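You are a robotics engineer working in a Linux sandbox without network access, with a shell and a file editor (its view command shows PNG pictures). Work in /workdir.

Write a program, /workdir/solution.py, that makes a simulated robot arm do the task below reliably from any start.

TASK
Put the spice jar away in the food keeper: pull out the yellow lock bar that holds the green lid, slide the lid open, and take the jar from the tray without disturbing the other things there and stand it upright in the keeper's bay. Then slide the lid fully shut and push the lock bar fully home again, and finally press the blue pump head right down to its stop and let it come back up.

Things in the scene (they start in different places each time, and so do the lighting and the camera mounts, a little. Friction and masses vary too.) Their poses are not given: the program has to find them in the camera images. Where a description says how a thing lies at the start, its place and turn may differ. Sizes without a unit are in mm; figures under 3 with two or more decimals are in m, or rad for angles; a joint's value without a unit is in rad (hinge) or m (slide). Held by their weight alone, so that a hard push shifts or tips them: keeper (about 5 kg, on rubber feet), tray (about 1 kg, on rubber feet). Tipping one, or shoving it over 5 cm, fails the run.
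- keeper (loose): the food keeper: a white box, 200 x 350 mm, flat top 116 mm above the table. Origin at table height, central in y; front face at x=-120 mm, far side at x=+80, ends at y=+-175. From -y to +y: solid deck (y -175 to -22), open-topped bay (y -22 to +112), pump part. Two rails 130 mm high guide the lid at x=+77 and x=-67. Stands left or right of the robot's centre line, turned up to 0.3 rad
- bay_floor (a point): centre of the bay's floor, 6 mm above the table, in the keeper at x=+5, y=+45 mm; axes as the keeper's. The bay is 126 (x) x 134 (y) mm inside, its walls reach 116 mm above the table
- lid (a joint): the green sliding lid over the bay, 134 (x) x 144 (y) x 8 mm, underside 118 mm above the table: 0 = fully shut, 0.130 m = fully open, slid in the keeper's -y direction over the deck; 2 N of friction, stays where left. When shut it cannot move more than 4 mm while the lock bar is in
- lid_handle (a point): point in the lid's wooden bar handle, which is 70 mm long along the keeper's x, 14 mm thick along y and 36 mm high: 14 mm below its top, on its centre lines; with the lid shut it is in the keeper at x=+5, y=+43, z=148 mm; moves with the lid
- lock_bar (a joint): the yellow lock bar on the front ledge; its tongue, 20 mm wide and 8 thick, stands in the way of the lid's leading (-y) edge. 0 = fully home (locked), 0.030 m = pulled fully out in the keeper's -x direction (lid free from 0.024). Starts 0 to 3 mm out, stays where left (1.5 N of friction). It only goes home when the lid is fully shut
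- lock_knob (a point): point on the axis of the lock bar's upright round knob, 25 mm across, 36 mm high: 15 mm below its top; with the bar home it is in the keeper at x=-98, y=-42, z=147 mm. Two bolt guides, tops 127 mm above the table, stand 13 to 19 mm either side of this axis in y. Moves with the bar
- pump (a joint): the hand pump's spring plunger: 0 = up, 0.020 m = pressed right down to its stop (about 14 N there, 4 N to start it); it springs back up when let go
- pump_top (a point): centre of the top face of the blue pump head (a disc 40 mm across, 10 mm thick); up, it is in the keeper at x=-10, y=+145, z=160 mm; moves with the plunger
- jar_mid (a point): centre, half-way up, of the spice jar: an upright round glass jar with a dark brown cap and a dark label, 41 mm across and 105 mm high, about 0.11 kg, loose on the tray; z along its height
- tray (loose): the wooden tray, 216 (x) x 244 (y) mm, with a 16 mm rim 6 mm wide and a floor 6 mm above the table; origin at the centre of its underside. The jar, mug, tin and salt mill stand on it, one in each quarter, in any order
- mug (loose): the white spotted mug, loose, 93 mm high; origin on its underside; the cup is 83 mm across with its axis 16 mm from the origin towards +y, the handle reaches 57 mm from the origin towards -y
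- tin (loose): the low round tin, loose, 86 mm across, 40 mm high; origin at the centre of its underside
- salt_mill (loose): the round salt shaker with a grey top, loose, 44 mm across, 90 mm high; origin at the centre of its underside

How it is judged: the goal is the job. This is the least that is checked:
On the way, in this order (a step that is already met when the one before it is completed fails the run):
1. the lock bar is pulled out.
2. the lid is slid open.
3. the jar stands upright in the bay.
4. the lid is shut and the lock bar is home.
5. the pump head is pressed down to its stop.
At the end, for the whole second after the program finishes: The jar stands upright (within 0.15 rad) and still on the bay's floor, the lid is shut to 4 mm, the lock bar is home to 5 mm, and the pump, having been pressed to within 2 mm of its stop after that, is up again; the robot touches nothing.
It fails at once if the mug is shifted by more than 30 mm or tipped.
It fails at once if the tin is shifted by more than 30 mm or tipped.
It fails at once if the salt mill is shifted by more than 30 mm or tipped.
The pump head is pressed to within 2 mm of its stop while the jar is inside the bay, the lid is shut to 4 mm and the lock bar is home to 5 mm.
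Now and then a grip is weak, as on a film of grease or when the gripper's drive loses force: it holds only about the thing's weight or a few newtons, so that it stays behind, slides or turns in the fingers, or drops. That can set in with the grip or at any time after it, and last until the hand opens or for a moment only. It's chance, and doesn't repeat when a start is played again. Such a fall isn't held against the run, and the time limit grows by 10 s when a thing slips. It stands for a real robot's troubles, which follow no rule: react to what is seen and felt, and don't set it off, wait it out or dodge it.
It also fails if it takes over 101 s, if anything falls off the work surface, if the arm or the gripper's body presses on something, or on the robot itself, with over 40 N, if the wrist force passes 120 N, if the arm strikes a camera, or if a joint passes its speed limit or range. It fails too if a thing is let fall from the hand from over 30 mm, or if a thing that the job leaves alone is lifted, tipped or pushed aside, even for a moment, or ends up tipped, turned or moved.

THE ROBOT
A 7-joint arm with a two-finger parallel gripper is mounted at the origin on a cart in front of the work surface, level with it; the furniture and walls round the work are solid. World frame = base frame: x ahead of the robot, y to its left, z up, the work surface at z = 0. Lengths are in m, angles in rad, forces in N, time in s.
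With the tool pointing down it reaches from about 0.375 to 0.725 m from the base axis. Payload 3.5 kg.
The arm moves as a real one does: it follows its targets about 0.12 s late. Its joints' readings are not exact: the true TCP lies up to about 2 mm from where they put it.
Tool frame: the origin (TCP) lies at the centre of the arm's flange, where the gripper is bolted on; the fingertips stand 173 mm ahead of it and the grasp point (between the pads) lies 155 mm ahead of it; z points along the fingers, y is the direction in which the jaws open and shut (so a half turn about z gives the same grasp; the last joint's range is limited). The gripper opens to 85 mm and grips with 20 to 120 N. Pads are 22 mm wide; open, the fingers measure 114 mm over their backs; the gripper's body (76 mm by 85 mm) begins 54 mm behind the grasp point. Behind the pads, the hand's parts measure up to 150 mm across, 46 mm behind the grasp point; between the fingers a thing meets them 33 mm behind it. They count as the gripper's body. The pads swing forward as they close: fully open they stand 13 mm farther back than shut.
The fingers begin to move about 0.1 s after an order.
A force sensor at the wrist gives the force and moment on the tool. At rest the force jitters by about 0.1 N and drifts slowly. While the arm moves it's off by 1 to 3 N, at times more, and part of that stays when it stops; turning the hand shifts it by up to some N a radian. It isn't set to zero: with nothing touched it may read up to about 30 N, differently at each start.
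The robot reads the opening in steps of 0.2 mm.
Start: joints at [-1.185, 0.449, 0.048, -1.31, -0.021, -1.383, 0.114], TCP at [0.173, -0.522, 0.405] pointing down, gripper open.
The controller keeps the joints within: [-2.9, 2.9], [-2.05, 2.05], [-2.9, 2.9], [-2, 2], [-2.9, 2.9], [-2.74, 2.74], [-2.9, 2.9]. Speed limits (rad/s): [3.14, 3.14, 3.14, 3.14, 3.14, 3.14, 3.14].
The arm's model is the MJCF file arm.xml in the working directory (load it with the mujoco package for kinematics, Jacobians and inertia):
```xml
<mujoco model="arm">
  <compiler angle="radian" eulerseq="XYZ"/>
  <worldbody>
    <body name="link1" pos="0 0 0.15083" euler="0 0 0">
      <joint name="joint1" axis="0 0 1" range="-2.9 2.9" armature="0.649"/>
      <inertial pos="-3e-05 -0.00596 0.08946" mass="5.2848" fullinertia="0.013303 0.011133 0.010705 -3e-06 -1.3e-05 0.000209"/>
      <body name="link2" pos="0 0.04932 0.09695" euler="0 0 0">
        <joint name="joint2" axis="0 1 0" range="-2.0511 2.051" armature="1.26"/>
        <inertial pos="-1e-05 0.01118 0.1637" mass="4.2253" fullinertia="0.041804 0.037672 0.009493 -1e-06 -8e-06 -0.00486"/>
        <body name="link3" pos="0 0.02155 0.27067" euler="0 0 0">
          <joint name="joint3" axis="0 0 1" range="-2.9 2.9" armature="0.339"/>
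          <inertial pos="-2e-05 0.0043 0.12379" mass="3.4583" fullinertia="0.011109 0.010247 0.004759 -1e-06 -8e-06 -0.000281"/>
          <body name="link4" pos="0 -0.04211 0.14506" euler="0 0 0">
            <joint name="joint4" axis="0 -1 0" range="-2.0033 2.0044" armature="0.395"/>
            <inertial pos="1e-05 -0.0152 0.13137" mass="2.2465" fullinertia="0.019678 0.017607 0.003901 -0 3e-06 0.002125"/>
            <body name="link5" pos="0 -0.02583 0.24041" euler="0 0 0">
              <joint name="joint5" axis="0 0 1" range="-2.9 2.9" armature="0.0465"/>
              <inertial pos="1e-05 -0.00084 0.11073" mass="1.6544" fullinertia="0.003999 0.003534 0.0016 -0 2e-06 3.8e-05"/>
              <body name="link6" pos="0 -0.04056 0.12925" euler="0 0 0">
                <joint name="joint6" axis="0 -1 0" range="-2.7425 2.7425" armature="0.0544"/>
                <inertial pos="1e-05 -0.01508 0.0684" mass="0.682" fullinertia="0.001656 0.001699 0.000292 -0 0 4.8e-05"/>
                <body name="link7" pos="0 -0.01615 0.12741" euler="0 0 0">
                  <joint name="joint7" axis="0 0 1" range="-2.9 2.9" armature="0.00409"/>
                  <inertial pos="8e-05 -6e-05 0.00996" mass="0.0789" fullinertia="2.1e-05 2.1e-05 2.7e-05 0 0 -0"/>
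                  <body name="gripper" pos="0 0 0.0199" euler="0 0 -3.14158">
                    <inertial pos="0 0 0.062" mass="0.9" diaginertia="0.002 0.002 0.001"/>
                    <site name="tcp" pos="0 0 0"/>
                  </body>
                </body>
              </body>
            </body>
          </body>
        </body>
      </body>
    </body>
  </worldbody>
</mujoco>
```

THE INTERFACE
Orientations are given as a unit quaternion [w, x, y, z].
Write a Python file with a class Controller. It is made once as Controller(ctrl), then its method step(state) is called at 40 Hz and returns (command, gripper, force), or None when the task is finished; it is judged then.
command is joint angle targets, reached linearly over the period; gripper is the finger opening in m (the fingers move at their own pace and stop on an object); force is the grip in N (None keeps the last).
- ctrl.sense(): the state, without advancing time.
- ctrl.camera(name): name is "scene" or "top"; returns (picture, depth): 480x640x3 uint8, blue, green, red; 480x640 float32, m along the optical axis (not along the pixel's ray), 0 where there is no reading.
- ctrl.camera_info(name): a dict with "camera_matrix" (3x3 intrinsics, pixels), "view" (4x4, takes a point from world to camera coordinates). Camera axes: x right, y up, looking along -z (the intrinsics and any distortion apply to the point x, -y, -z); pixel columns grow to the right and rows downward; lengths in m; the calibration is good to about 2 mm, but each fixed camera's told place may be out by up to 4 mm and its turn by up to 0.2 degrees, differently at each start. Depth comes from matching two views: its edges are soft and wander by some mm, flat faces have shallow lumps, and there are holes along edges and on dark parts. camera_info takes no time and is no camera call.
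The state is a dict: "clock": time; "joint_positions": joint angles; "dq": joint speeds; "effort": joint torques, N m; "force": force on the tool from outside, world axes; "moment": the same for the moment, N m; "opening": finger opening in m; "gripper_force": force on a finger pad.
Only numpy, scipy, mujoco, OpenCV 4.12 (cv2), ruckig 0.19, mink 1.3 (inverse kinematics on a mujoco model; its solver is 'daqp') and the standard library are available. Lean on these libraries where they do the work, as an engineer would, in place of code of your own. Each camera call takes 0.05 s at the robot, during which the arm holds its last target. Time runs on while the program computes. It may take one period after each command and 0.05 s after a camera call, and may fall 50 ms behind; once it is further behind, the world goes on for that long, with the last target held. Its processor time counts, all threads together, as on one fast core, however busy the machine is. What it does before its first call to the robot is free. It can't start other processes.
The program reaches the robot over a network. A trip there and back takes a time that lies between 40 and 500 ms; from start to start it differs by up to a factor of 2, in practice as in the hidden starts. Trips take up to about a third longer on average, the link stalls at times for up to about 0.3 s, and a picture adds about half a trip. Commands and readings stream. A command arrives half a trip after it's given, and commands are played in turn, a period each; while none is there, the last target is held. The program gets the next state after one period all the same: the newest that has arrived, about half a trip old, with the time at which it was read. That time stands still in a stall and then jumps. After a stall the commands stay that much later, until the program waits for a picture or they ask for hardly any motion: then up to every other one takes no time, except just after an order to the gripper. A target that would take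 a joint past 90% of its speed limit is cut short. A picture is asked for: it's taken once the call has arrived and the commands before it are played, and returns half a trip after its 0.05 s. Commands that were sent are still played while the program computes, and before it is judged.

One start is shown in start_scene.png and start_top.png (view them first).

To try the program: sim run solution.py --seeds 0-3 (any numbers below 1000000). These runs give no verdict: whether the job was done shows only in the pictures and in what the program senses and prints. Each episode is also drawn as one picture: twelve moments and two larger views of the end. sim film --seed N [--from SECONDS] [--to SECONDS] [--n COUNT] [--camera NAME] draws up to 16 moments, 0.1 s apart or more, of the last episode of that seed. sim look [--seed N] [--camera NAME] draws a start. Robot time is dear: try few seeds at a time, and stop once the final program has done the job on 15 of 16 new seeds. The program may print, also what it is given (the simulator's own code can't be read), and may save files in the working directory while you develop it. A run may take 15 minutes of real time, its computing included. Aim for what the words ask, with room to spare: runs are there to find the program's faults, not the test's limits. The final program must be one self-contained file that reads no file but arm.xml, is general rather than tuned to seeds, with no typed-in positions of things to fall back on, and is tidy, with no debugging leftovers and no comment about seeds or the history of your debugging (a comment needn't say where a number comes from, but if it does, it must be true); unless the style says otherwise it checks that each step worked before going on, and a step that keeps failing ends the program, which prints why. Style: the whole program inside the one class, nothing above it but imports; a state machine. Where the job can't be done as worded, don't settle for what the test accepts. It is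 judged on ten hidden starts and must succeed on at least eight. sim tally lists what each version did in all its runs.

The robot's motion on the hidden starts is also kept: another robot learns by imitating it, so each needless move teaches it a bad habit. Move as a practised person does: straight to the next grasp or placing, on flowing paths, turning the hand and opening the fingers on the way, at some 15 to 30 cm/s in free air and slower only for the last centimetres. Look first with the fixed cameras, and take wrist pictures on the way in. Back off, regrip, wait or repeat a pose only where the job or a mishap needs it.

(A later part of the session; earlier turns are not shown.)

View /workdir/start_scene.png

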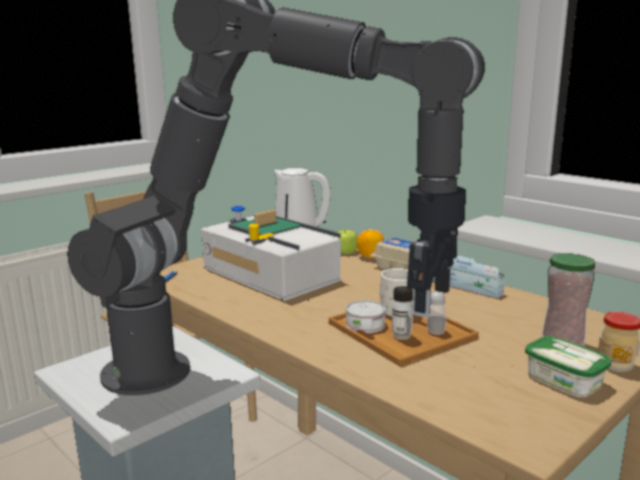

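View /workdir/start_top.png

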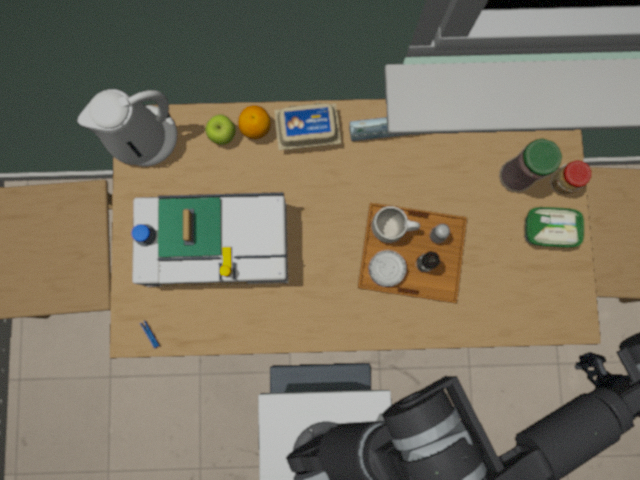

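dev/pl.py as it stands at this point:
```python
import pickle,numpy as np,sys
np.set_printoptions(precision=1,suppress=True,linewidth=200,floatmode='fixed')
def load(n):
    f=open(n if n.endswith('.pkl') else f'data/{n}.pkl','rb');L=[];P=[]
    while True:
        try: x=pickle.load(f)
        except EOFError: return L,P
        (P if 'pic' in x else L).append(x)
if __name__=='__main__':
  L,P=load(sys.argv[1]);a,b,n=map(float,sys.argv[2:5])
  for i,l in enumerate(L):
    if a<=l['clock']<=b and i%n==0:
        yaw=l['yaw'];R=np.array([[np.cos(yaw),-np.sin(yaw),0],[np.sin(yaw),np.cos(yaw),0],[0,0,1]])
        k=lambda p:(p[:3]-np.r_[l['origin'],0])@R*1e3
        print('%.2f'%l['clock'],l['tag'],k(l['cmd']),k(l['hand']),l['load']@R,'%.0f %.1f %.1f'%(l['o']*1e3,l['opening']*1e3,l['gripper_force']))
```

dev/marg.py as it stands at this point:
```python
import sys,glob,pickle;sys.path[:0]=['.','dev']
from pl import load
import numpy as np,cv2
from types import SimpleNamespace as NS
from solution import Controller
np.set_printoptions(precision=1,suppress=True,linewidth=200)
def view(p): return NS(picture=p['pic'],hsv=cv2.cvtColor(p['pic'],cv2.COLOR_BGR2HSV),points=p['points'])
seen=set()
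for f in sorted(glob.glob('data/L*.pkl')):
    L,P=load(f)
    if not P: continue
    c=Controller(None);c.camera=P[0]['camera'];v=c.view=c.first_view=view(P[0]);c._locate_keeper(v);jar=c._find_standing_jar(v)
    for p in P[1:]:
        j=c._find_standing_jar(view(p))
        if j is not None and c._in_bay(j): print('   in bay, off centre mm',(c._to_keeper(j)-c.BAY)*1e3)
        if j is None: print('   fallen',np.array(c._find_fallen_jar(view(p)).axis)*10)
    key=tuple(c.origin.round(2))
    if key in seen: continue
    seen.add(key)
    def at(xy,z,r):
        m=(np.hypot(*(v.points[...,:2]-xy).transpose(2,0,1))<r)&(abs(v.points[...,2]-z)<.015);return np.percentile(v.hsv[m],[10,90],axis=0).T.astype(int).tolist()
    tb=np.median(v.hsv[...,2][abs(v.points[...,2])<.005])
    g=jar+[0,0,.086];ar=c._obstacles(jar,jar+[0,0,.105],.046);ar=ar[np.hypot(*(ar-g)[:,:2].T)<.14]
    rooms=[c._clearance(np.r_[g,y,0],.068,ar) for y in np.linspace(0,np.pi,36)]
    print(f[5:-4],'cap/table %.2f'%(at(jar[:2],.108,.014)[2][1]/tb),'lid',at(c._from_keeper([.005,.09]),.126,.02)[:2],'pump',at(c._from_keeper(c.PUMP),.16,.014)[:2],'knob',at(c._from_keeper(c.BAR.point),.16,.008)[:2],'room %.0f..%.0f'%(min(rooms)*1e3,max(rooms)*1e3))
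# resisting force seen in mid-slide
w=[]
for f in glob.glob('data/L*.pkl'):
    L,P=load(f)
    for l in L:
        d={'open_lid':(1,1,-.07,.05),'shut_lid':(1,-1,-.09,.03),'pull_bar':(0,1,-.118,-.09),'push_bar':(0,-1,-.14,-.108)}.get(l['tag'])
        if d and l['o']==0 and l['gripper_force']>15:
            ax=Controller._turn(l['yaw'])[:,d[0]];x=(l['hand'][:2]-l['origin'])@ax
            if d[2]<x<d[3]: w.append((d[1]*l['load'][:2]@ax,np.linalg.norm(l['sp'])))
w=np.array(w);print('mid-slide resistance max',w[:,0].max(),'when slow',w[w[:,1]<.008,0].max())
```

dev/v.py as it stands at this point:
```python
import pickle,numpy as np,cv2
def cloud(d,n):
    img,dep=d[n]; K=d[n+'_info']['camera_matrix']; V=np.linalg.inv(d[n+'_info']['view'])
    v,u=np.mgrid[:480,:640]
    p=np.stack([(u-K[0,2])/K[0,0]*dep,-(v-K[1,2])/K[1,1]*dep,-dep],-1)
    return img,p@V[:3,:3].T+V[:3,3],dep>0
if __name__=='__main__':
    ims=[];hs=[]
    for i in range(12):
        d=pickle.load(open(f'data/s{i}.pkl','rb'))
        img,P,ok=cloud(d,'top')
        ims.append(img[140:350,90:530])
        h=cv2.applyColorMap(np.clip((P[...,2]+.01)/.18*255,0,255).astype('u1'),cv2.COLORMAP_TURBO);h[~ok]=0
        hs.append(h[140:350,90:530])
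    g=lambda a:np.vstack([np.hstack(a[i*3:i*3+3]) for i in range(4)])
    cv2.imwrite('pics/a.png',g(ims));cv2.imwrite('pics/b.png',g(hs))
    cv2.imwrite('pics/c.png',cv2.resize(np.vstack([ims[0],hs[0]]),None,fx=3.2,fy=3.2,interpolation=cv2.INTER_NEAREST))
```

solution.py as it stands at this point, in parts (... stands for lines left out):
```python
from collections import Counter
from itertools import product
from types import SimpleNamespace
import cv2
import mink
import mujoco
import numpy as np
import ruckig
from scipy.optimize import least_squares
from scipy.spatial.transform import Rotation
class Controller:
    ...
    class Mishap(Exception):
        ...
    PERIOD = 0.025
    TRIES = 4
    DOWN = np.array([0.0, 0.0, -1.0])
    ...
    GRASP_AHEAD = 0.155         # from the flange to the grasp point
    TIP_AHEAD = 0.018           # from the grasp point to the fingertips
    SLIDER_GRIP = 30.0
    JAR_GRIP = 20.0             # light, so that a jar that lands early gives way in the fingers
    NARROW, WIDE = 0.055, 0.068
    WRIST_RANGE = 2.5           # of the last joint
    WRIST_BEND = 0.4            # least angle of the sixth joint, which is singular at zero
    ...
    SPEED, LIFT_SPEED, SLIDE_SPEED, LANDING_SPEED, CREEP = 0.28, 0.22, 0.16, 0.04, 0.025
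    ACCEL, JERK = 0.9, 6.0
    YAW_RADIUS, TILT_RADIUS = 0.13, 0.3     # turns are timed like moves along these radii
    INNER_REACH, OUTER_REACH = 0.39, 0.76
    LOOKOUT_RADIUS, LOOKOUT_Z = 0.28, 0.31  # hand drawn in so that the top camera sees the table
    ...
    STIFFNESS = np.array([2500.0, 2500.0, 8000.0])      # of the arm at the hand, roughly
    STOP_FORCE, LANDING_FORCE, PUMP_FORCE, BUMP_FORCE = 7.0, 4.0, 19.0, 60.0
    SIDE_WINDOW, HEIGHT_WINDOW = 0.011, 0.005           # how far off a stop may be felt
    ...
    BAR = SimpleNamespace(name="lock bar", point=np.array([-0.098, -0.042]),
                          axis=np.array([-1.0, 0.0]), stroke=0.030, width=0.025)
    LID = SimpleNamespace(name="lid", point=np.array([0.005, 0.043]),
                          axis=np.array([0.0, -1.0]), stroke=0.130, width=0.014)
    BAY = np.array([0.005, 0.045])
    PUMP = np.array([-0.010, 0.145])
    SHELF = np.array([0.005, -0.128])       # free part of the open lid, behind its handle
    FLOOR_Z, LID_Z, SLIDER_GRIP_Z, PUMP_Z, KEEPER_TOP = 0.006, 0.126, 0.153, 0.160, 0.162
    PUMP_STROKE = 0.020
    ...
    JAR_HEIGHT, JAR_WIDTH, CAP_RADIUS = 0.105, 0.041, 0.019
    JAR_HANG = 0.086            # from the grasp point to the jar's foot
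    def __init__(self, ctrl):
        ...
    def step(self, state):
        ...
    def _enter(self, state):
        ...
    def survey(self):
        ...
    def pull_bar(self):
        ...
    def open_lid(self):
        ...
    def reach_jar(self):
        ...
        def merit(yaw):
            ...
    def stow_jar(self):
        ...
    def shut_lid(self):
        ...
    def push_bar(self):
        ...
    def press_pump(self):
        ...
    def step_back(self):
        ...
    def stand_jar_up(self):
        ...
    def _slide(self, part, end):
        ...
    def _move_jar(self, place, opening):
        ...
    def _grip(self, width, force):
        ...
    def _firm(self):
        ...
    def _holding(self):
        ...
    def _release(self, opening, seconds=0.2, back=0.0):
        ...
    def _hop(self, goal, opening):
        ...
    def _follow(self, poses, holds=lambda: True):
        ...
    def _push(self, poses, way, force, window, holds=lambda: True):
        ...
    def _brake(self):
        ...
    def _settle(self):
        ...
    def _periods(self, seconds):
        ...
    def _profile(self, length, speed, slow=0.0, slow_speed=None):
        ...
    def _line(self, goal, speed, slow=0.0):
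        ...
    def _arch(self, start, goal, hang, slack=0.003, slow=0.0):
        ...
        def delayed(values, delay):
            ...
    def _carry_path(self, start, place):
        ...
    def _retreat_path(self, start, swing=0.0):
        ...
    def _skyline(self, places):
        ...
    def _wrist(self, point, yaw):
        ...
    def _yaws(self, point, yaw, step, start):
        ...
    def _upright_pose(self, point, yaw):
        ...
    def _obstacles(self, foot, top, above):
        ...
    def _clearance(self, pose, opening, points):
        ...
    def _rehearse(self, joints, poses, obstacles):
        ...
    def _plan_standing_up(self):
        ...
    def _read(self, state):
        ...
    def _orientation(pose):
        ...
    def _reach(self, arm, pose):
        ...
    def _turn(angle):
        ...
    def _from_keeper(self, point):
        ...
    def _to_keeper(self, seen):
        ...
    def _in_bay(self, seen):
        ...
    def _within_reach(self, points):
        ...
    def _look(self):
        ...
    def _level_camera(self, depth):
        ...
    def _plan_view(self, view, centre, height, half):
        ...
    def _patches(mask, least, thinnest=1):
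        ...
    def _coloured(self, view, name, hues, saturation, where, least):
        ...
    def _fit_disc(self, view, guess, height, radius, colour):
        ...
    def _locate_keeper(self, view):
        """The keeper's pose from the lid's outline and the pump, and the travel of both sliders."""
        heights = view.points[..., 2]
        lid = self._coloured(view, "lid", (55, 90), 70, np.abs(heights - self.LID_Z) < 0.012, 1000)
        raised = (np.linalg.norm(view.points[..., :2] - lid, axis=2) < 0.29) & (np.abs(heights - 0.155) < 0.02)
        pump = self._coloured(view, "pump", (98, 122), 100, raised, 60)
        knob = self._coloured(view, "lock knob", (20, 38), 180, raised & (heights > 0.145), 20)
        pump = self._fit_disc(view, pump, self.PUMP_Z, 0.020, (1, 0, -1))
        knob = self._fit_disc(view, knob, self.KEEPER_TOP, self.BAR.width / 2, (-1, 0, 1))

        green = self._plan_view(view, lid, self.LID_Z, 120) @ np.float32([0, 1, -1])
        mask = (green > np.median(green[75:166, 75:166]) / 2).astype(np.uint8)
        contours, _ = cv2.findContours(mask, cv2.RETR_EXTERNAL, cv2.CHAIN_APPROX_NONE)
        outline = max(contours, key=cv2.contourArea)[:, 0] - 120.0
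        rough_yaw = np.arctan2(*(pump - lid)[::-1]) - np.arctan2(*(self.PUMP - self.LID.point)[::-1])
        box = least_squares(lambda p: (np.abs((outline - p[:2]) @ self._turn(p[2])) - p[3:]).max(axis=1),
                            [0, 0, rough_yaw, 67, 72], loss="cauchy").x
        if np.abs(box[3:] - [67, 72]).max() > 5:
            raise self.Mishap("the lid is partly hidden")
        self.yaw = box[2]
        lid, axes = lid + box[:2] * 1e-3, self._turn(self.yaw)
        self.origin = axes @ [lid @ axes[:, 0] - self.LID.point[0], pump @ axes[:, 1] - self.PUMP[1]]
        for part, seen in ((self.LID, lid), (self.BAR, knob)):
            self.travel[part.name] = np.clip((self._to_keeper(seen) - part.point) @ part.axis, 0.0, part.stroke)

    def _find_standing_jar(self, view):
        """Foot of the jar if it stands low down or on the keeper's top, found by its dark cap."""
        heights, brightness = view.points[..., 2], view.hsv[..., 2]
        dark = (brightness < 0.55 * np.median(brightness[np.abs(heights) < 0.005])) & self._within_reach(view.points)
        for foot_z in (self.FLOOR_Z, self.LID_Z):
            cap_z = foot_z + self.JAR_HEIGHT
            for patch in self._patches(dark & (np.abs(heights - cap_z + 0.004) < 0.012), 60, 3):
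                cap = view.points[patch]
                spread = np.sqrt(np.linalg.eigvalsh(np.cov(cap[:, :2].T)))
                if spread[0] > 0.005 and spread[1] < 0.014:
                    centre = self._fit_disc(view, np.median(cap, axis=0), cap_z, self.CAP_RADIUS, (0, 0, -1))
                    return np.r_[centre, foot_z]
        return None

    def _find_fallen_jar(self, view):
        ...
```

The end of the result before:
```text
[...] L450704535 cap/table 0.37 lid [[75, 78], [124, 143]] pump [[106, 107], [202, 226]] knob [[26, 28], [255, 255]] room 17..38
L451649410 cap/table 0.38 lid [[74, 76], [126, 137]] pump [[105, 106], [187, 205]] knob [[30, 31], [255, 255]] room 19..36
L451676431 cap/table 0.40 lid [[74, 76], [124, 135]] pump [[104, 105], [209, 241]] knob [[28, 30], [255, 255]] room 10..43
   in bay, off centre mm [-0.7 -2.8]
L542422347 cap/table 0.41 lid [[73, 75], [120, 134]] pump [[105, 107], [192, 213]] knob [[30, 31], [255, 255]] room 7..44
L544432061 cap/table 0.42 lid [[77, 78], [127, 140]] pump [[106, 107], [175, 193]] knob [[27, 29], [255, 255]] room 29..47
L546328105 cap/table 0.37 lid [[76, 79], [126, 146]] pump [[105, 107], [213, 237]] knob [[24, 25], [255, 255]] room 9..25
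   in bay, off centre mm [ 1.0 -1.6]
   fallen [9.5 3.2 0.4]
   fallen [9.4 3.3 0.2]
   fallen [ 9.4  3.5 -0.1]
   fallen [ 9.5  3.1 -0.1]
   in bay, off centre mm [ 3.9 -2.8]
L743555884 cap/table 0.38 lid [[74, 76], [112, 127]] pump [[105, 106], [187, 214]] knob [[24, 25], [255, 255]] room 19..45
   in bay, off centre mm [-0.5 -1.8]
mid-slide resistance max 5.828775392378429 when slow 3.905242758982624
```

```bash
cd /workdir; sed -i 's/brightness < 0.55 \*/brightness < 0.62 */; s/"lid", (55, 90), 70,/"lid", (55, 90), 55,/' solution.py; cat > dev/j.py <<'E'
import sys,glob;sys.path[:0]=['.','dev']
from pl import load
import numpy as np,cv2
from types import SimpleNamespace as NS
from solution import Controller
def view(p): return NS(picture=p['pic'],hsv=cv2.cvtColor(p['pic'],cv2.COLOR_BGR2HSV),points=p['points'])
T=[];seen=set()
for f in sorted(glob.glob('data/L*.pkl')):
    L,P=load(f)
    if not P: continue
    c=Controller(None);c.camera=P[0]['camera'];c._locate_keeper(view(P[0]))
    for k,p in enumerate(P):
        j=c._find_standing_jar(view(p))
        if j is None or tuple(j.round(2)) in seen: continue
        seen.add(tuple(j.round(2)))
        a=cv2.resize((255*(c._plan_view(view(p),j,j[2]+.105,45)/255)**.6).astype('u1'),None,fx=2,fy=2)
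        cv2.circle(a,(91,91),38,(0,0,255),1);cv2.putText(a,f[6:12]+' %d'%k,(2,12),0,.4,(255,0,0));T.append(a)
T+=[T[0]*0]*(-len(T)%7)
cv2.imwrite('pics/a.png',np.vstack([np.hstack(T[i:i+7]) for i in range(0,len(T),7)]))
E
python dev/j.py
```

View /workdir/pics/a.png

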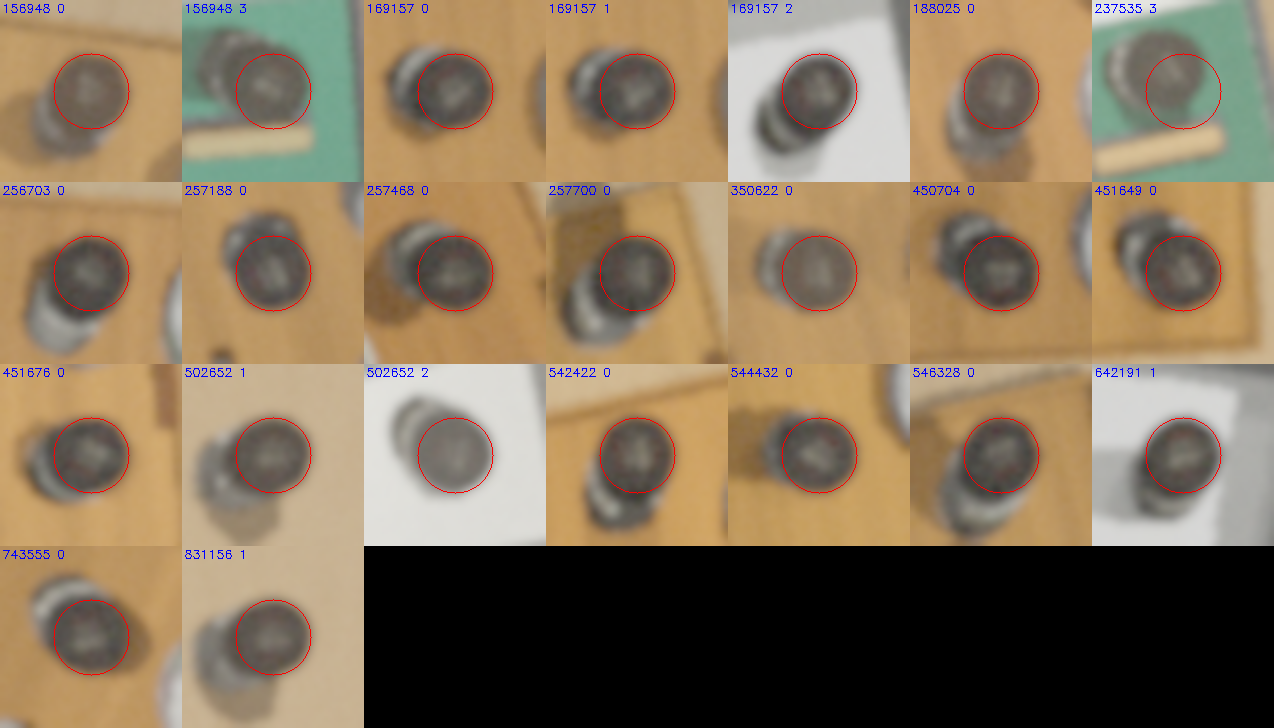

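```bash
cd /workdir; sed -i 's/self.CAP_RADIUS, (0, 0, -1))/self.CAP_RADIUS, (0, -1, -0.3))/' solution.py; python dev/j.py; cat solution.py; awk 'length>120' solution.py
```

View /workdir/pics/a.png

```text
from collections import Counter
from itertools import product
from types import SimpleNamespace

import cv2
import mink
import mujoco
import numpy as np
import ruckig
from scipy.optimize import least_squares
from scipy.spatial.transform import Rotation


class Controller:
    """Puts the spice jar away in the food keeper.

    A state machine: each state is a generator method that yields once per control
    period and returns the name of the next state.

        survey -> pull_bar -> open_lid -> reach_jar -> stow_jar -> shut_lid
               -> push_bar -> press_pump -> done

    A state whose check fails raises Mishap. That leads to step_back and a new survey,
    which takes up the job from what is seen, by way of stand_jar_up if the jar has
    toppled. A state that keeps failing ends the program.

    A hand pose is [x, y, z, yaw, tilt]: the grasp point, the compass direction of the
    jaws, and the fingers' turn about the jaws' axis from straight down.
    Units are m, rad, N and s.
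    """

    class Mishap(Exception):
        """A step did not work."""

    PERIOD = 0.025
    TRIES = 4
    DOWN = np.array([0.0, 0.0, -1.0])

    # Hand
    GRASP_AHEAD = 0.155         # from the flange to the grasp point
    TIP_AHEAD = 0.018           # from the grasp point to the fingertips
    SLIDER_GRIP = 30.0
    JAR_GRIP = 20.0             # light, so that a jar that lands early gives way in the fingers
    NARROW, WIDE = 0.055, 0.068
    WRIST_RANGE = 2.5           # of the last joint
    WRIST_BEND = 0.4            # least angle of the sixth joint, which is singular at zero

    # Motion
    SPEED, LIFT_SPEED, SLIDE_SPEED, LANDING_SPEED, CREEP = 0.28, 0.22, 0.16, 0.04, 0.025
    ACCEL, JERK = 0.9, 6.0
    YAW_RADIUS, TILT_RADIUS = 0.13, 0.3     # turns are timed like moves along these radii
    INNER_REACH, OUTER_REACH = 0.39, 0.76
    LOOKOUT_RADIUS, LOOKOUT_Z = 0.28, 0.31  # hand drawn in so that the top camera sees the table

    # Touch
    STIFFNESS = np.array([2500.0, 2500.0, 8000.0])      # of the arm at the hand, roughly
    STOP_FORCE, LANDING_FORCE, PUMP_FORCE, BUMP_FORCE = 7.0, 4.0, 19.0, 60.0
    SIDE_WINDOW, HEIGHT_WINDOW = 0.011, 0.005           # how far off a stop may be felt

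    # Keeper, in its own frame. A slider's point is its grip with the joint at zero.
    BAR = SimpleNamespace(name="lock bar", point=np.array([-0.098, -0.042]),
                          axis=np.array([-1.0, 0.0]), stroke=0.030, width=0.025)
    LID = SimpleNamespace(name="lid", point=np.array([0.005, 0.043]),
                          axis=np.array([0.0, -1.0]), stroke=0.130, width=0.014)
    BAY = np.array([0.005, 0.045])
    PUMP = np.array([-0.010, 0.145])
    SHELF = np.array([0.005, -0.128])       # free part of the open lid, behind its handle
    FLOOR_Z, LID_Z, SLIDER_GRIP_Z, PUMP_Z, KEEPER_TOP = 0.006, 0.126, 0.153, 0.160, 0.162
    PUMP_STROKE = 0.020

    # Jar
    JAR_HEIGHT, JAR_WIDTH, CAP_RADIUS = 0.105, 0.041, 0.019
    JAR_HANG = 0.086            # from the grasp point to the jar's foot

    def __init__(self, ctrl):
        self.ctrl = ctrl
        cv2.setNumThreads(1)
        model = mujoco.MjModel.from_xml_path("arm.xml")
        self.arm = mink.Configuration(model)
        self.sensed_arm = mink.Configuration(model)
        self.trial_arm = mink.Configuration(model)
        self.reach_task = mink.FrameTask("tcp", "site", 1.0, 0.5, lm_damping=1e-4)
        self.elbow_task = mink.PostureTask(model, [0, 0, 0.02, 0, 0, 0, 0])
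        self.limits = [mink.ConfigurationLimit(model, min_distance_from_limits=0.02),
                       mink.VelocityLimit(model, {f"joint{i}": 2.6 for i in range(1, 8)})]
        rows, cols = np.mgrid[:480, :640]
        self.pixels = np.dstack([cols, rows, np.ones_like(rows)]).astype(np.float32)

        self.state, self.action = "survey", None
        self.failures, self.last_failed = Counter(), None
        self.reading = None
        self.pose = self.last_pose = None       # ordered hand pose, now and a period ago
        self.opening, self.grip = self.NARROW, self.SLIDER_GRIP
        self.mid_yaw = None                     # yaw straight ahead with the last joint at zero
        self.hand = self.hand_speed = None      # measured grasp point and its velocity
        self.zero = self.load = None            # wrist force when free, and the force beyond it
        self.free_above = -np.inf               # above this height the hand touches nothing
        self.held = 0.0                         # finger opening when the grip was made

        self.camera = self.view = self.first_view = None
        self.origin = self.yaw = None           # keeper, as seen
        self.offset = np.zeros(2)               # where things are felt minus where they are seen
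        self.travel = {}                        # slider name -> joint value
        self.keeper_known = False               # whether its pose and travels can be trusted
        self.jar = None                         # foot of the jar where it stands, as seen
        self.fallen = None                      # the jar where it lies, as seen
        self.stowed = False

    def step(self, state):
        self._read(state)
        while self.state not in ("done", "failed"):
            self.action = self.action or getattr(self, self.state)()
            before = self.pose
            try:
                if np.linalg.norm(self.load) > self.BUMP_FORCE and self.state != "step_back":
                    raise self.Mishap("the hand ran into something")
                next(self.action)
                self.last_pose = before
                self._reach(self.arm, self.pose)
                return self.arm.q, self.opening, self.grip
            except StopIteration as end:
                self._enter(end.value)
            except self.Mishap as why:
                self.failures[self.state] += 1
                self.last_failed = self.state
                hopeless = self.failures[self.state] >= self.TRIES
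                print(f"{self.state}: {why}" + ("; giving up" if hopeless else ""))
                self._enter("failed" if hopeless else "step_back")
        return None

    def _enter(self, state):
        print(f"{self.reading['clock']:5.1f} s  {state}")
        self.state, self.action = state, None

    # ------------------------------------------------------------------ states

    def survey(self):
        """Look from above and take up the job wherever it stands."""
        self.view = self._look()
        self.first_view = self.first_view or self.view
        if not self.keeper_known:
            self._locate_keeper(self.view)
            self.keeper_known = True
        bar, lid = self.travel[self.BAR.name], self.travel[self.LID.name]
        lid_open = lid > self.LID.stroke - 0.008
        if lid_open or not self.stowed:
            self.jar = self._find_standing_jar(self.view)
            self.stowed = self.jar is not None and self._in_bay(self.jar)
        yield
        if self.stowed:
            return "shut_lid" if lid > 0.003 else "push_bar" if bar > 0.003 else "press_pump"
        if self.jar is not None:
            return "reach_jar" if lid_open else "open_lid" if bar > 0.026 else "pull_bar"
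        for _ in range(8 if lid_open else 0):
            earlier, self.view = self._find_fallen_jar(self.view), self._look()
            self.fallen = self._find_fallen_jar(self.view)
            if earlier and self.fallen and np.linalg.norm(earlier.centre - self.fallen.centre) < 0.002:
                return "stand_jar_up"
            yield
        raise self.Mishap("the jar is not to be seen at rest within reach")

    def pull_bar(self):
        yield from self._slide(self.BAR, self.BAR.stroke)
        return "open_lid"

    def open_lid(self):
        yield from self._slide(self.LID, self.LID.stroke)
        return "reach_jar"

    def reach_jar(self):
        grasp = self.jar + [0, 0, self.JAR_HANG]
        grasp[:2] += self.offset
        around = self._obstacles(self.jar, self.jar + [0, 0, self.JAR_HEIGHT], self.jar[2] + 0.04)
        around = around[np.hypot(*(around - grasp)[:, :2].T) < 0.14]

        def merit(yaw):
            room = self._clearance(np.r_[grasp, yaw, 0.0], self.WIDE, around)
            return min(room, 0.03) - 0.003 * abs(np.sin(yaw - self.yaw - np.pi / 4))

        yaw = max(np.linspace(0, np.pi, 36, endpoint=False), key=merit)
        yield from self._hop(self._upright_pose(grasp, yaw), self.WIDE)
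        return "stow_jar"

    def stow_jar(self):
        place = np.r_[self._from_keeper(self.BAY), self.FLOOR_Z + self.JAR_HANG]
        yield from self._move_jar(self._upright_pose(place, self.yaw), self.NARROW)
        self.stowed = True
        return "shut_lid"

    def shut_lid(self):
        yield from self._slide(self.LID, 0.0)
        return "push_bar"

    def push_bar(self):
        yield from self._slide(self.BAR, 0.0)
        return "press_pump"

    def press_pump(self):
        self.keeper_known = False
        top = self.PUMP_Z + self.TIP_AHEAD
        bottom = top - self.PUMP_STROKE
        goal = np.r_[self._from_keeper(self.PUMP), bottom - 0.003, self.pose[3:]]
        path = self._arch(self.pose, goal, self.TIP_AHEAD, slow=0.028)
        self.free_above = top + 0.006
        yield from self._follow(path.poses[:path.clear])
        self.opening = 0.0
        yield from self._follow(path.poses[path.clear:path.landing])
        yield from self._push(path.poses[path.landing:], self.DOWN, self.PUMP_FORCE, self.HEIGHT_WINDOW)
        if abs(self.hand[2] - bottom) > self.HEIGHT_WINDOW:
            raise self.Mishap("the pump head stopped short")
        for pose in self._line(np.r_[goal[:2], top + 0.04, goal[3:]], 0.12):
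            self.pose = pose
            yield
            if abs(self.hand[2] - (top + bottom) / 2) < 0.004 and self.load[2] < 2.0:
                raise self.Mishap("the pump head did not follow the fingers back up")
        yield from self._settle()
        return "done"

    def step_back(self):
        """Let go, rise and draw the arm in, out of the top camera's way; after a failed look, elsewhere."""
        self.opening = max(self.opening, self.NARROW)
        if self.reading["gripper_force"] > 0.5 or np.linalg.norm(self.load) > self.STOP_FORCE:
            yield from self._release(self.opening)
        self.free_above = self.LOOKOUT_Z - 0.02
        swing = -np.copysign(0.7, self.pose[1]) if self.last_failed == "survey" else 0.0
        self.last_failed = None
        yield from self._follow(self._retreat_path(self.pose, swing).poses)
        yield from self._settle()
        return "survey"

    def stand_jar_up(self):
        """Take the toppled jar by its top, swing it upright and stand it on the open lid."""
        grasp, place = self._plan_standing_up()
        yield from self._hop(grasp, self.WIDE)
        yield from self._move_jar(place, self.WIDE)
        return "step_back"

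    # ------------------------------------------------------------------ handling

    def _slide(self, part, end):
        """Grip a slider with the jaws along its travel and move it until its stop is felt."""
        way = np.r_[self._turn(self.yaw) @ part.axis * (1 if end else -1), 0.0]
        start, stop = (np.r_[self._from_keeper(part.point + travel * part.axis), self.SLIDER_GRIP_Z]
                       for travel in (self.travel[part.name], end))
        # Gripping a little ahead lets the closing fingers draw the slider the way it is free to go.
        grasp = self._upright_pose(start + 0.004 * way, np.arctan2(way[1], way[0]))
        self.keeper_known = False
        yield from self._hop(grasp, self.NARROW)
        for _ in range(self.TRIES):
            if (yield from self._grip(part.width, self.SLIDER_GRIP)):
                goal = np.r_[(stop + 0.004 * way)[:2], self.hand[2] + 0.001, grasp[3:]]
                poses = self._line(goal, self.SLIDE_SPEED, slow=0.009)
                if (yield from self._push(poses, way, self.STOP_FORCE, self.SIDE_WINDOW,
                                          lambda: self._firm() and self._holding())):
                    break
                yield from self._brake()
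                yield from self._settle()
            print(f"{self.state}: weak grip on the {part.name}, gripping again")
            left_behind = max(self.reading["opening"] - part.width, 0.0) / 2
            yield from self._release(max(self.NARROW, self.reading["opening"]), 0.5, left_behind * way)
        else:
            raise self.Mishap(f"the grip on the {part.name} stays weak")
        miss = (self.hand - stop) @ way
        if abs(miss) > self.SIDE_WINDOW:
            raise self.Mishap(f"the {part.name} stopped {abs(miss) * 1e3:.0f} mm from its end")
        self.offset = self.offset + miss * way[:2]
        self.travel[part.name], self.keeper_known = end, True
        yield from self._release(self.NARROW)

    def _move_jar(self, place, opening):
        """Grip the jar between the fingers, carry it to a hand pose, feel it touch down and let go."""
        grasp, self.jar = self.pose, None
        path = self._carry_path(grasp, place)
        lifted = np.argmax(path.poses[:, 2] > grasp[2] + 0.015)
        for _ in range(self.TRIES):
            if ((yield from self._grip(self.JAR_WIDTH, self.JAR_GRIP))
                    and (yield from self._follow(path.poses[:lifted], self._firm))):
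                break
            print(f"{self.state}: weak grip on the jar, gripping again")
            yield from self._follow(self._line(grasp, self.SLIDE_SPEED))
            self.opening = self.WIDE
        else:
            raise self.Mishap("the grip on the jar stays weak")

        self.free_above = place[2] + 0.04
        carried = yield from self._follow(path.poses[lifted:path.landing], self._holding)
        landing = path.poses[path.landing:]
        if carried and self.held - self.reading["opening"] > 0.0005:
            print(f"{self.state}: the jar has slid down to its narrower cap, landing slowly")
            landing = self._line(landing[-1], 0.015)
        if not (carried and (yield from self._push(landing, self.DOWN, self.LANDING_FORCE,
                                                   self.HEIGHT_WINDOW, self._holding))):
            yield from self._brake()
            raise self.Mishap("the jar slipped out of the fingers")
        self.jar = np.r_[place[:2] - self.offset, place[2] - self.JAR_HANG]
        miss = self.hand[2] - place[2]
        if abs(miss) > self.HEIGHT_WINDOW:
            raise self.Mishap(f"the jar touched down {abs(miss) * 1e3:.0f} mm off the expected height")
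        yield from self._release(opening)

    def _grip(self, width, force):
        """Close on a thing of the given width. Returns whether the grip is firm."""
        self.grip, self.free_above = force, np.inf
        firm = touching = 0
        for _ in range(self._periods(3.0)):
            if self.reading["opening"] > width + 0.008:
                self.opening = 0.0
            clock = self.reading["clock"]
< truncated lines 309-484 >
...  def _yaws(self, point, yaw, step, start):
        """The yaws, multiples of `step` from `yaw`, that the last joint allows; nearest to `start` first."""
        yaws = start + (yaw - start) % step + np.arange(-2 * np.pi, 2 * np.pi, step)
        allowed = [y for y in yaws if abs(self._wrist(point, y)) < self.WRIST_RANGE]
        return sorted(allowed, key=lambda y: abs(y - start) + 0.1 * abs(self._wrist(point, y)))

    def _upright_pose(self, point, yaw):
        return np.r_[point, self._yaws(point, yaw, np.pi, self.pose[3])[0], 0.0]

    def _obstacles(self, foot, top, above):
        """Seen points higher than `above`, without the robot's own and the jar's."""
        points = self.view.points.reshape(-1, 3)
        points = points[(points[:, 2] > above) & (points[:, 0] > 0.3)]
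        points = points[(points[:, 2] < 0.24) | (np.hypot(*points[:, :2].T) > self.LOOKOUT_RADIUS + 0.15)]
        along = np.clip((points - foot) @ (top - foot) / self.JAR_HEIGHT ** 2, 0.0, 1.0)
        others = np.linalg.norm(points - foot - np.outer(along, top - foot), axis=1) > self.JAR_WIDTH / 2 + 0.012
        return points[others] + np.r_[self.offset, 0.0]

    def _clearance(self, pose, opening, points):
        """Distance from the hand and wrist to the points, ignoring a few stray ones."""
        across, along_jaws, ahead = ((points - pose[:3]) @ self._orientation(pose)).T
        behind = [0.01, 0.046, 0.085, 0.12, 0.22, 0.26]
        gaps = np.c_[np.abs(across) - np.interp(-ahead, behind, [0.012, 0.04, 0.04, 0.05, 0.05, 0.08]),
                     np.abs(along_jaws) - np.interp(-ahead, behind, [opening / 2 + 0.015, 0.075, 0.075, 0.05, 0.05, 0.08]),
                     np.maximum(ahead - self.TIP_AHEAD, -ahead - 0.36)]
        return np.partition(np.r_[np.linalg.norm(np.maximum(gaps, 0.0), axis=1), np.ones(4)], 3)[3]

    def _rehearse(self, joints, poses, obstacles):
        """The joints after these poses, or None if the arm can't follow them or would hit something."""
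        if any(self._clearance(pose, self.WIDE, obstacles) < 0.002 for pose in poses[::-8]):
            return None
        self.trial_arm.update(joints)
        for pose in poses:
            self._reach(self.trial_arm, pose)
            error = np.abs(self.reach_task.compute_error(self.trial_arm)).max()
            if error > 0.004 or abs(self.trial_arm.q[5]) < self.WRIST_BEND:
                return None
        return self.trial_arm.q

    def _plan_standing_up(self):
        """Hand poses to take the toppled jar at and to stand it down at, a quarter turn apart."""
        jar, raised = self.fallen, 0.007
        foot = jar.centre - jar.axis * self.JAR_HEIGHT / 2
        obstacles = self._obstacles(foot, 2 * jar.centre - foot, jar.centre[2] - 0.008)[::2]
        point = foot + jar.axis * self.JAR_HANG + np.r_[self.offset, raised]
        to_foot = np.arctan2(-jar.axis[1], -jar.axis[0])
        shelf = self._from_keeper(self.SHELF)
        for lean, side in product(np.radians([45, 30, 15, 0]), (1, -1)):
            for yaw in self._yaws(point, to_foot - side * np.pi / 2, 2 * np.pi, self.pose[3]):
                grasp = np.r_[point, yaw, side * lean]
                joints = self._rehearse(self.arm.q, self._arch(self.pose, grasp, self.TIP_AHEAD).poses, obstacles)
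                if joints is None:
                    continue
                for end_yaw in self._yaws(shelf, yaw, np.pi / 6, yaw):
                    place = np.r_[shelf + self._turn(end_yaw) @ [0.0, side * raised], self.LID_Z + self.JAR_HANG,
                                  end_yaw, side * (lean - np.arccos(jar.axis[2]))]
                    poses = np.vstack([self._carry_path(grasp, place).poses, self._retreat_path(place).poses])
                    if self._rehearse(joints, poses, obstacles) is not None:
                        return grasp, place
        raise self.Mishap("the toppled jar lies where the hand can't take it")

    # ------------------------------------------------------------------ arm

    def _read(self, state):
        self.reading = state
        self.sensed_arm.update(state["joint_positions"])
        tool = self.sensed_arm.get_transform_frame_to_world("tcp", "site").as_matrix()
        twist = self.sensed_arm.get_frame_jacobian("tcp", "site") @ state["dq"]
        self.hand = tool[:3, 3] + self.GRASP_AHEAD * tool[:3, 2]
        self.hand_speed = tool[:3, :3] @ twist[:3]
        if self.pose is None:
            self.arm.update(state["joint_positions"])
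            self.elbow_task.set_target(self.arm.q)
            self.pose = self.last_pose = np.r_[self.hand, np.arctan2(tool[1, 1], tool[0, 1]), 0.0]
            self.mid_yaw = self.pose[3] + self.arm.q[6] - np.arctan2(self.hand[1], self.hand[0])
            self.zero = np.array(state["force"])
        self.load = state["force"] - self.zero
        if self.hand[2] > self.free_above:
            self.zero = self.zero + np.clip(0.3 * self.load, -0.5, 0.5)

    @staticmethod
    def _orientation(pose):
        return Rotation.from_euler("ZXY", [pose[3] + np.pi / 2, np.pi, pose[4]]).as_matrix()

    def _reach(self, arm, pose):
        """Move an arm model for one period towards a hand pose."""
        axes = self._orientation(pose)
        flange = pose[:3] - self.GRASP_AHEAD * axes[:, 2]
        self.reach_task.set_target(mink.SE3.from_rotation_and_translation(mink.SO3.from_matrix(axes), flange))
        velocity = mink.solve_ik(arm, [self.reach_task, self.elbow_task], self.PERIOD, "daqp",
                                 damping=1e-5, limits=self.limits)
        arm.integrate_inplace(velocity, self.PERIOD)

    # ------------------------------------------------------------------ sight

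    @staticmethod
    def _turn(angle):
        return np.array([[np.cos(angle), -np.sin(angle)], [np.sin(angle), np.cos(angle)]])

    def _from_keeper(self, point):
        return self.origin + self.offset + self._turn(self.yaw) @ point

    def _to_keeper(self, seen):
        return (seen[..., :2] - self.origin) @ self._turn(self.yaw)

    def _in_bay(self, seen):
        inside = np.all(np.abs(self._to_keeper(seen) - self.BAY) < 0.055, axis=-1)
        return inside & (seen[..., 2] < self.LID_Z - 0.02)

    def _within_reach(self, points):
        return (points[..., 0] > 0.3) & (np.hypot(points[..., 0], points[..., 1]) < self.OUTER_REACH)

    def _look(self):
        """A picture from the top camera with the world point of each pixel (NaN in holes)."""
        picture, depth = self.ctrl.camera("top")
        depth = np.where(depth > 0, depth, np.nan)[..., None]
        self.camera = camera = self.camera or self._level_camera(depth)
        rays = cv2.transform(self.pixels, np.linalg.inv(camera.projection))
        return SimpleNamespace(picture=picture, hsv=cv2.cvtColor(picture, cv2.COLOR_BGR2HSV),
                               points=rays * (depth * camera.depth_scale) + camera.eye)

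    def _level_camera(self, depth):
        """Correct the camera's told tilt and its depth scale so that the table lies at z = 0."""
        info = self.ctrl.camera_info("top")
        mount = np.linalg.inv(info["view"])
        eye, projection = mount[:3, 3], info["camera_matrix"] @ (mount[:3, :3] * [1, -1, -1]).T
        points = (self.pixels[::3, ::3] * depth[::3, ::3]).reshape(-1, 3) @ np.linalg.inv(projection).T + eye
        points = points[(np.abs(points[:, 2]) < 0.02) & (points[:, 0] > 0.3) & (np.hypot(*points[:, :2].T) < 0.9)]
        terms = np.c_[points[:, :2] - eye[:2], np.ones(len(points))]
        table = np.ones(len(points), bool)
        for tolerance in (0.010, 0.006, 0.005, 0.005):
            plane = np.linalg.lstsq(terms[table], points[table, 2], rcond=None)[0]
            table = np.abs(points[:, 2] - terms @ plane) < tolerance
        levelling = Rotation.from_rotvec([-plane[1], plane[0], 0.0]).as_matrix()
        return SimpleNamespace(eye=eye, projection=projection @ levelling.T,
                               depth_scale=eye[2] / (eye[2] - plane[2]))

    def _plan_view(self, view, centre, height, half):
        """The picture redrawn on a level plane around `centre`: 1 mm a pixel, columns along x."""
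        plane = np.diag([1e-3, 1e-3, 0.0])
        plane[:, 2] = np.r_[centre[:2] - half * 1e-3, height] - self.camera.eye
        patch = cv2.warpPerspective(view.picture, self.camera.projection @ plane, (2 * half + 1,) * 2,
                                    flags=cv2.INTER_LINEAR | cv2.WARP_INVERSE_MAP)
        return cv2.GaussianBlur(patch.astype(np.float32), (0, 0), 1.0)

    @staticmethod
    def _patches(mask, least, thinnest=1):
        """Masks of the connected patches of at least `least` pixels, largest first."""
        solid = cv2.morphologyEx(mask.astype(np.uint8), cv2.MORPH_CLOSE, np.ones((3, 3)))
        solid = cv2.morphologyEx(solid, cv2.MORPH_OPEN, np.ones((thinnest, thinnest)))
        _, labels, stats, _ = cv2.connectedComponentsWithStats(solid)
        areas = stats[1:, cv2.CC_STAT_AREA]
        return [(labels == k + 1) & mask for k in np.argsort(-areas) if areas[k] >= least]

    def _coloured(self, view, name, hues, saturation, where, least):
        """Centre of the largest patch of a colour."""
        mask = cv2.inRange(view.hsv, (hues[0], saturation, 30), (hues[1], 255, 255)) > 0
        patches = self._patches(mask & where, least)
        if not patches:
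            raise self.Mishap(f"the {name} is not to be seen")
        return view.points[patches[0]].mean(axis=0)[:2]

    def _fit_disc(self, view, guess, height, radius, colour):
        """Centre of an upright cylinder's top, from the part of its rim that faces away from the camera.

        `colour` weighs blue, green and red so that the top comes out brighter than what is round it.
        """
        search, size = 12, int(radius * 1e3) + 6
        patch = self._plan_view(view, guess, height, size + search) @ np.float32(colour)
        y, x = np.mgrid[-size:size + 1, -size:size + 1]
        inside = radius * 1e3 - np.hypot(x, y)
        away = np.arctan2(*(guess[:2] - self.camera.eye[:2])[::-1])
        rim = inside * np.exp(-inside ** 2 / 4.5) * (np.cos(np.arctan2(y, x) - away) > -0.3)
        match = cv2.matchTemplate(patch, np.float32(rim - rim.mean()), cv2.TM_CCORR)
        peak = cv2.minMaxLoc(cv2.resize(match, None, fx=5, fy=5, interpolation=cv2.INTER_CUBIC))[3]
        return guess[:2] + ((np.array(peak) - 2) / 5 - search) * 1e-3

    def _locate_keeper(self, view):
        """The keeper's pose from the lid's outline and the pump, and the travel of both sliders."""
        heights = view.points[..., 2]
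        lid = self._coloured(view, "lid", (55, 90), 55, np.abs(heights - self.LID_Z) < 0.012, 1000)
        raised = (np.linalg.norm(view.points[..., :2] - lid, axis=2) < 0.29) & (np.abs(heights - 0.155) < 0.02)
        pump = self._coloured(view, "pump", (98, 122), 100, raised, 60)
        knob = self._coloured(view, "lock knob", (20, 38), 180, raised & (heights > 0.145), 20)
        pump = self._fit_disc(view, pump, self.PUMP_Z, 0.020, (1, 0, -1))
        knob = self._fit_disc(view, knob, self.KEEPER_TOP, self.BAR.width / 2, (-1, 0, 1))

        green = self._plan_view(view, lid, self.LID_Z, 120) @ np.float32([0, 1, -1])
        mask = (green > np.median(green[75:166, 75:166]) / 2).astype(np.uint8)
        contours, _ = cv2.findContours(mask, cv2.RETR_EXTERNAL, cv2.CHAIN_APPROX_NONE)
        outline = max(contours, key=cv2.contourArea)[:, 0] - 120.0
        rough_yaw = np.arctan2(*(pump - lid)[::-1]) - np.arctan2(*(self.PUMP - self.LID.point)[::-1])
        box = least_squares(lambda p: (np.abs((outline - p[:2]) @ self._turn(p[2])) - p[3:]).max(axis=1),
                            [0, 0, rough_yaw, 67, 72], loss="cauchy").x
        if np.abs(box[3:] - [67, 72]).max() > 5:
            raise self.Mishap("the lid is partly hidden")
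        self.yaw = box[2]
        lid, axes = lid + box[:2] * 1e-3, self._turn(self.yaw)
        self.origin = axes @ [lid @ axes[:, 0] - self.LID.point[0], pump @ axes[:, 1] - self.PUMP[1]]
        for part, seen in ((self.LID, lid), (self.BAR, knob)):
            self.travel[part.name] = np.clip((self._to_keeper(seen) - part.point) @ part.axis, 0.0, part.stroke)

    def _find_standing_jar(self, view):
        """Foot of the jar if it stands low down or on the keeper's top, found by its dark cap."""
        heights, brightness = view.points[..., 2], view.hsv[..., 2]
        dark = (brightness < 0.62 * np.median(brightness[np.abs(heights) < 0.005])) & self._within_reach(view.points)
        for foot_z in (self.FLOOR_Z, self.LID_Z):
            cap_z = foot_z + self.JAR_HEIGHT
            for patch in self._patches(dark & (np.abs(heights - cap_z + 0.004) < 0.012), 60, 3):
                cap = view.points[patch]
                spread = np.sqrt(np.linalg.eigvalsh(np.cov(cap[:, :2].T)))
                if spread[0] > 0.005 and spread[1] < 0.014:
                    centre = self._fit_disc(view, np.median(cap, axis=0), cap_z, self.CAP_RADIUS, (0, -1, -0.3))
                    return np.r_[centre, foot_z]
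        return None

    def _find_fallen_jar(self, view):
        """Centre and foot-to-cap axis of the toppled jar: a long hump that was not there at first."""
        heights, before = view.points[..., 2], self.first_view.points.copy()
        first_jar = self._find_standing_jar(self.first_view)
        emptied = (np.hypot(*(before - first_jar).T[:2]).T < 0.035) | self._in_bay(view.points)
        rise = heights - np.where(emptied, self.FLOOR_Z, before[..., 2])
        handle = np.abs(self._to_keeper(view.points) - self.LID.point - self.LID.axis * self.LID.stroke)
        hump = (rise > 0.024) & (rise < 0.07) & ~np.all(handle < [0.042, 0.013], axis=-1)
        for patch in self._patches(hump & self._within_reach(view.points), 300, 5):
            points, brightness = view.points[patch], view.hsv[..., 2][patch]
            centre = points.mean(axis=0)
            spread, axes = np.linalg.eigh(np.cov(points[:, :2].T))
            aside, along = ((points - centre)[:, :2] @ axes).T
            if not (0.023 < np.sqrt(spread[1]) < 0.038 and np.sqrt(spread[0]) < 0.016):
                continue
            ridge = (np.abs(aside) < 0.008) & (np.abs(along) < 0.035)
            ends = [(np.abs(aside) < 0.013) & (np.abs(along - end) < 0.008) for end in (-0.04, 0.04)]
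            if min(zone.sum() for zone in (ridge, *ends)) < 10:
                continue
            slope, ridge_z = np.polyfit(along[ridge], points[ridge, 2], 1)
            ends = [np.percentile(brightness[zone], 75) for zone in ends]
            axis = np.r_[axes[:, 1], slope] * (1 if ends[1] < ends[0] else -1)
            return SimpleNamespace(centre=np.r_[centre[:2], ridge_z - self.JAR_WIDTH / 2],
                                   axis=axis / np.linalg.norm(axis))
        return None
                     np.abs(along_jaws) - np.interp(-ahead, behind, [opening / 2 + 0.015, 0.075, 0.075, 0.05, 0.05, 0.08]),
```

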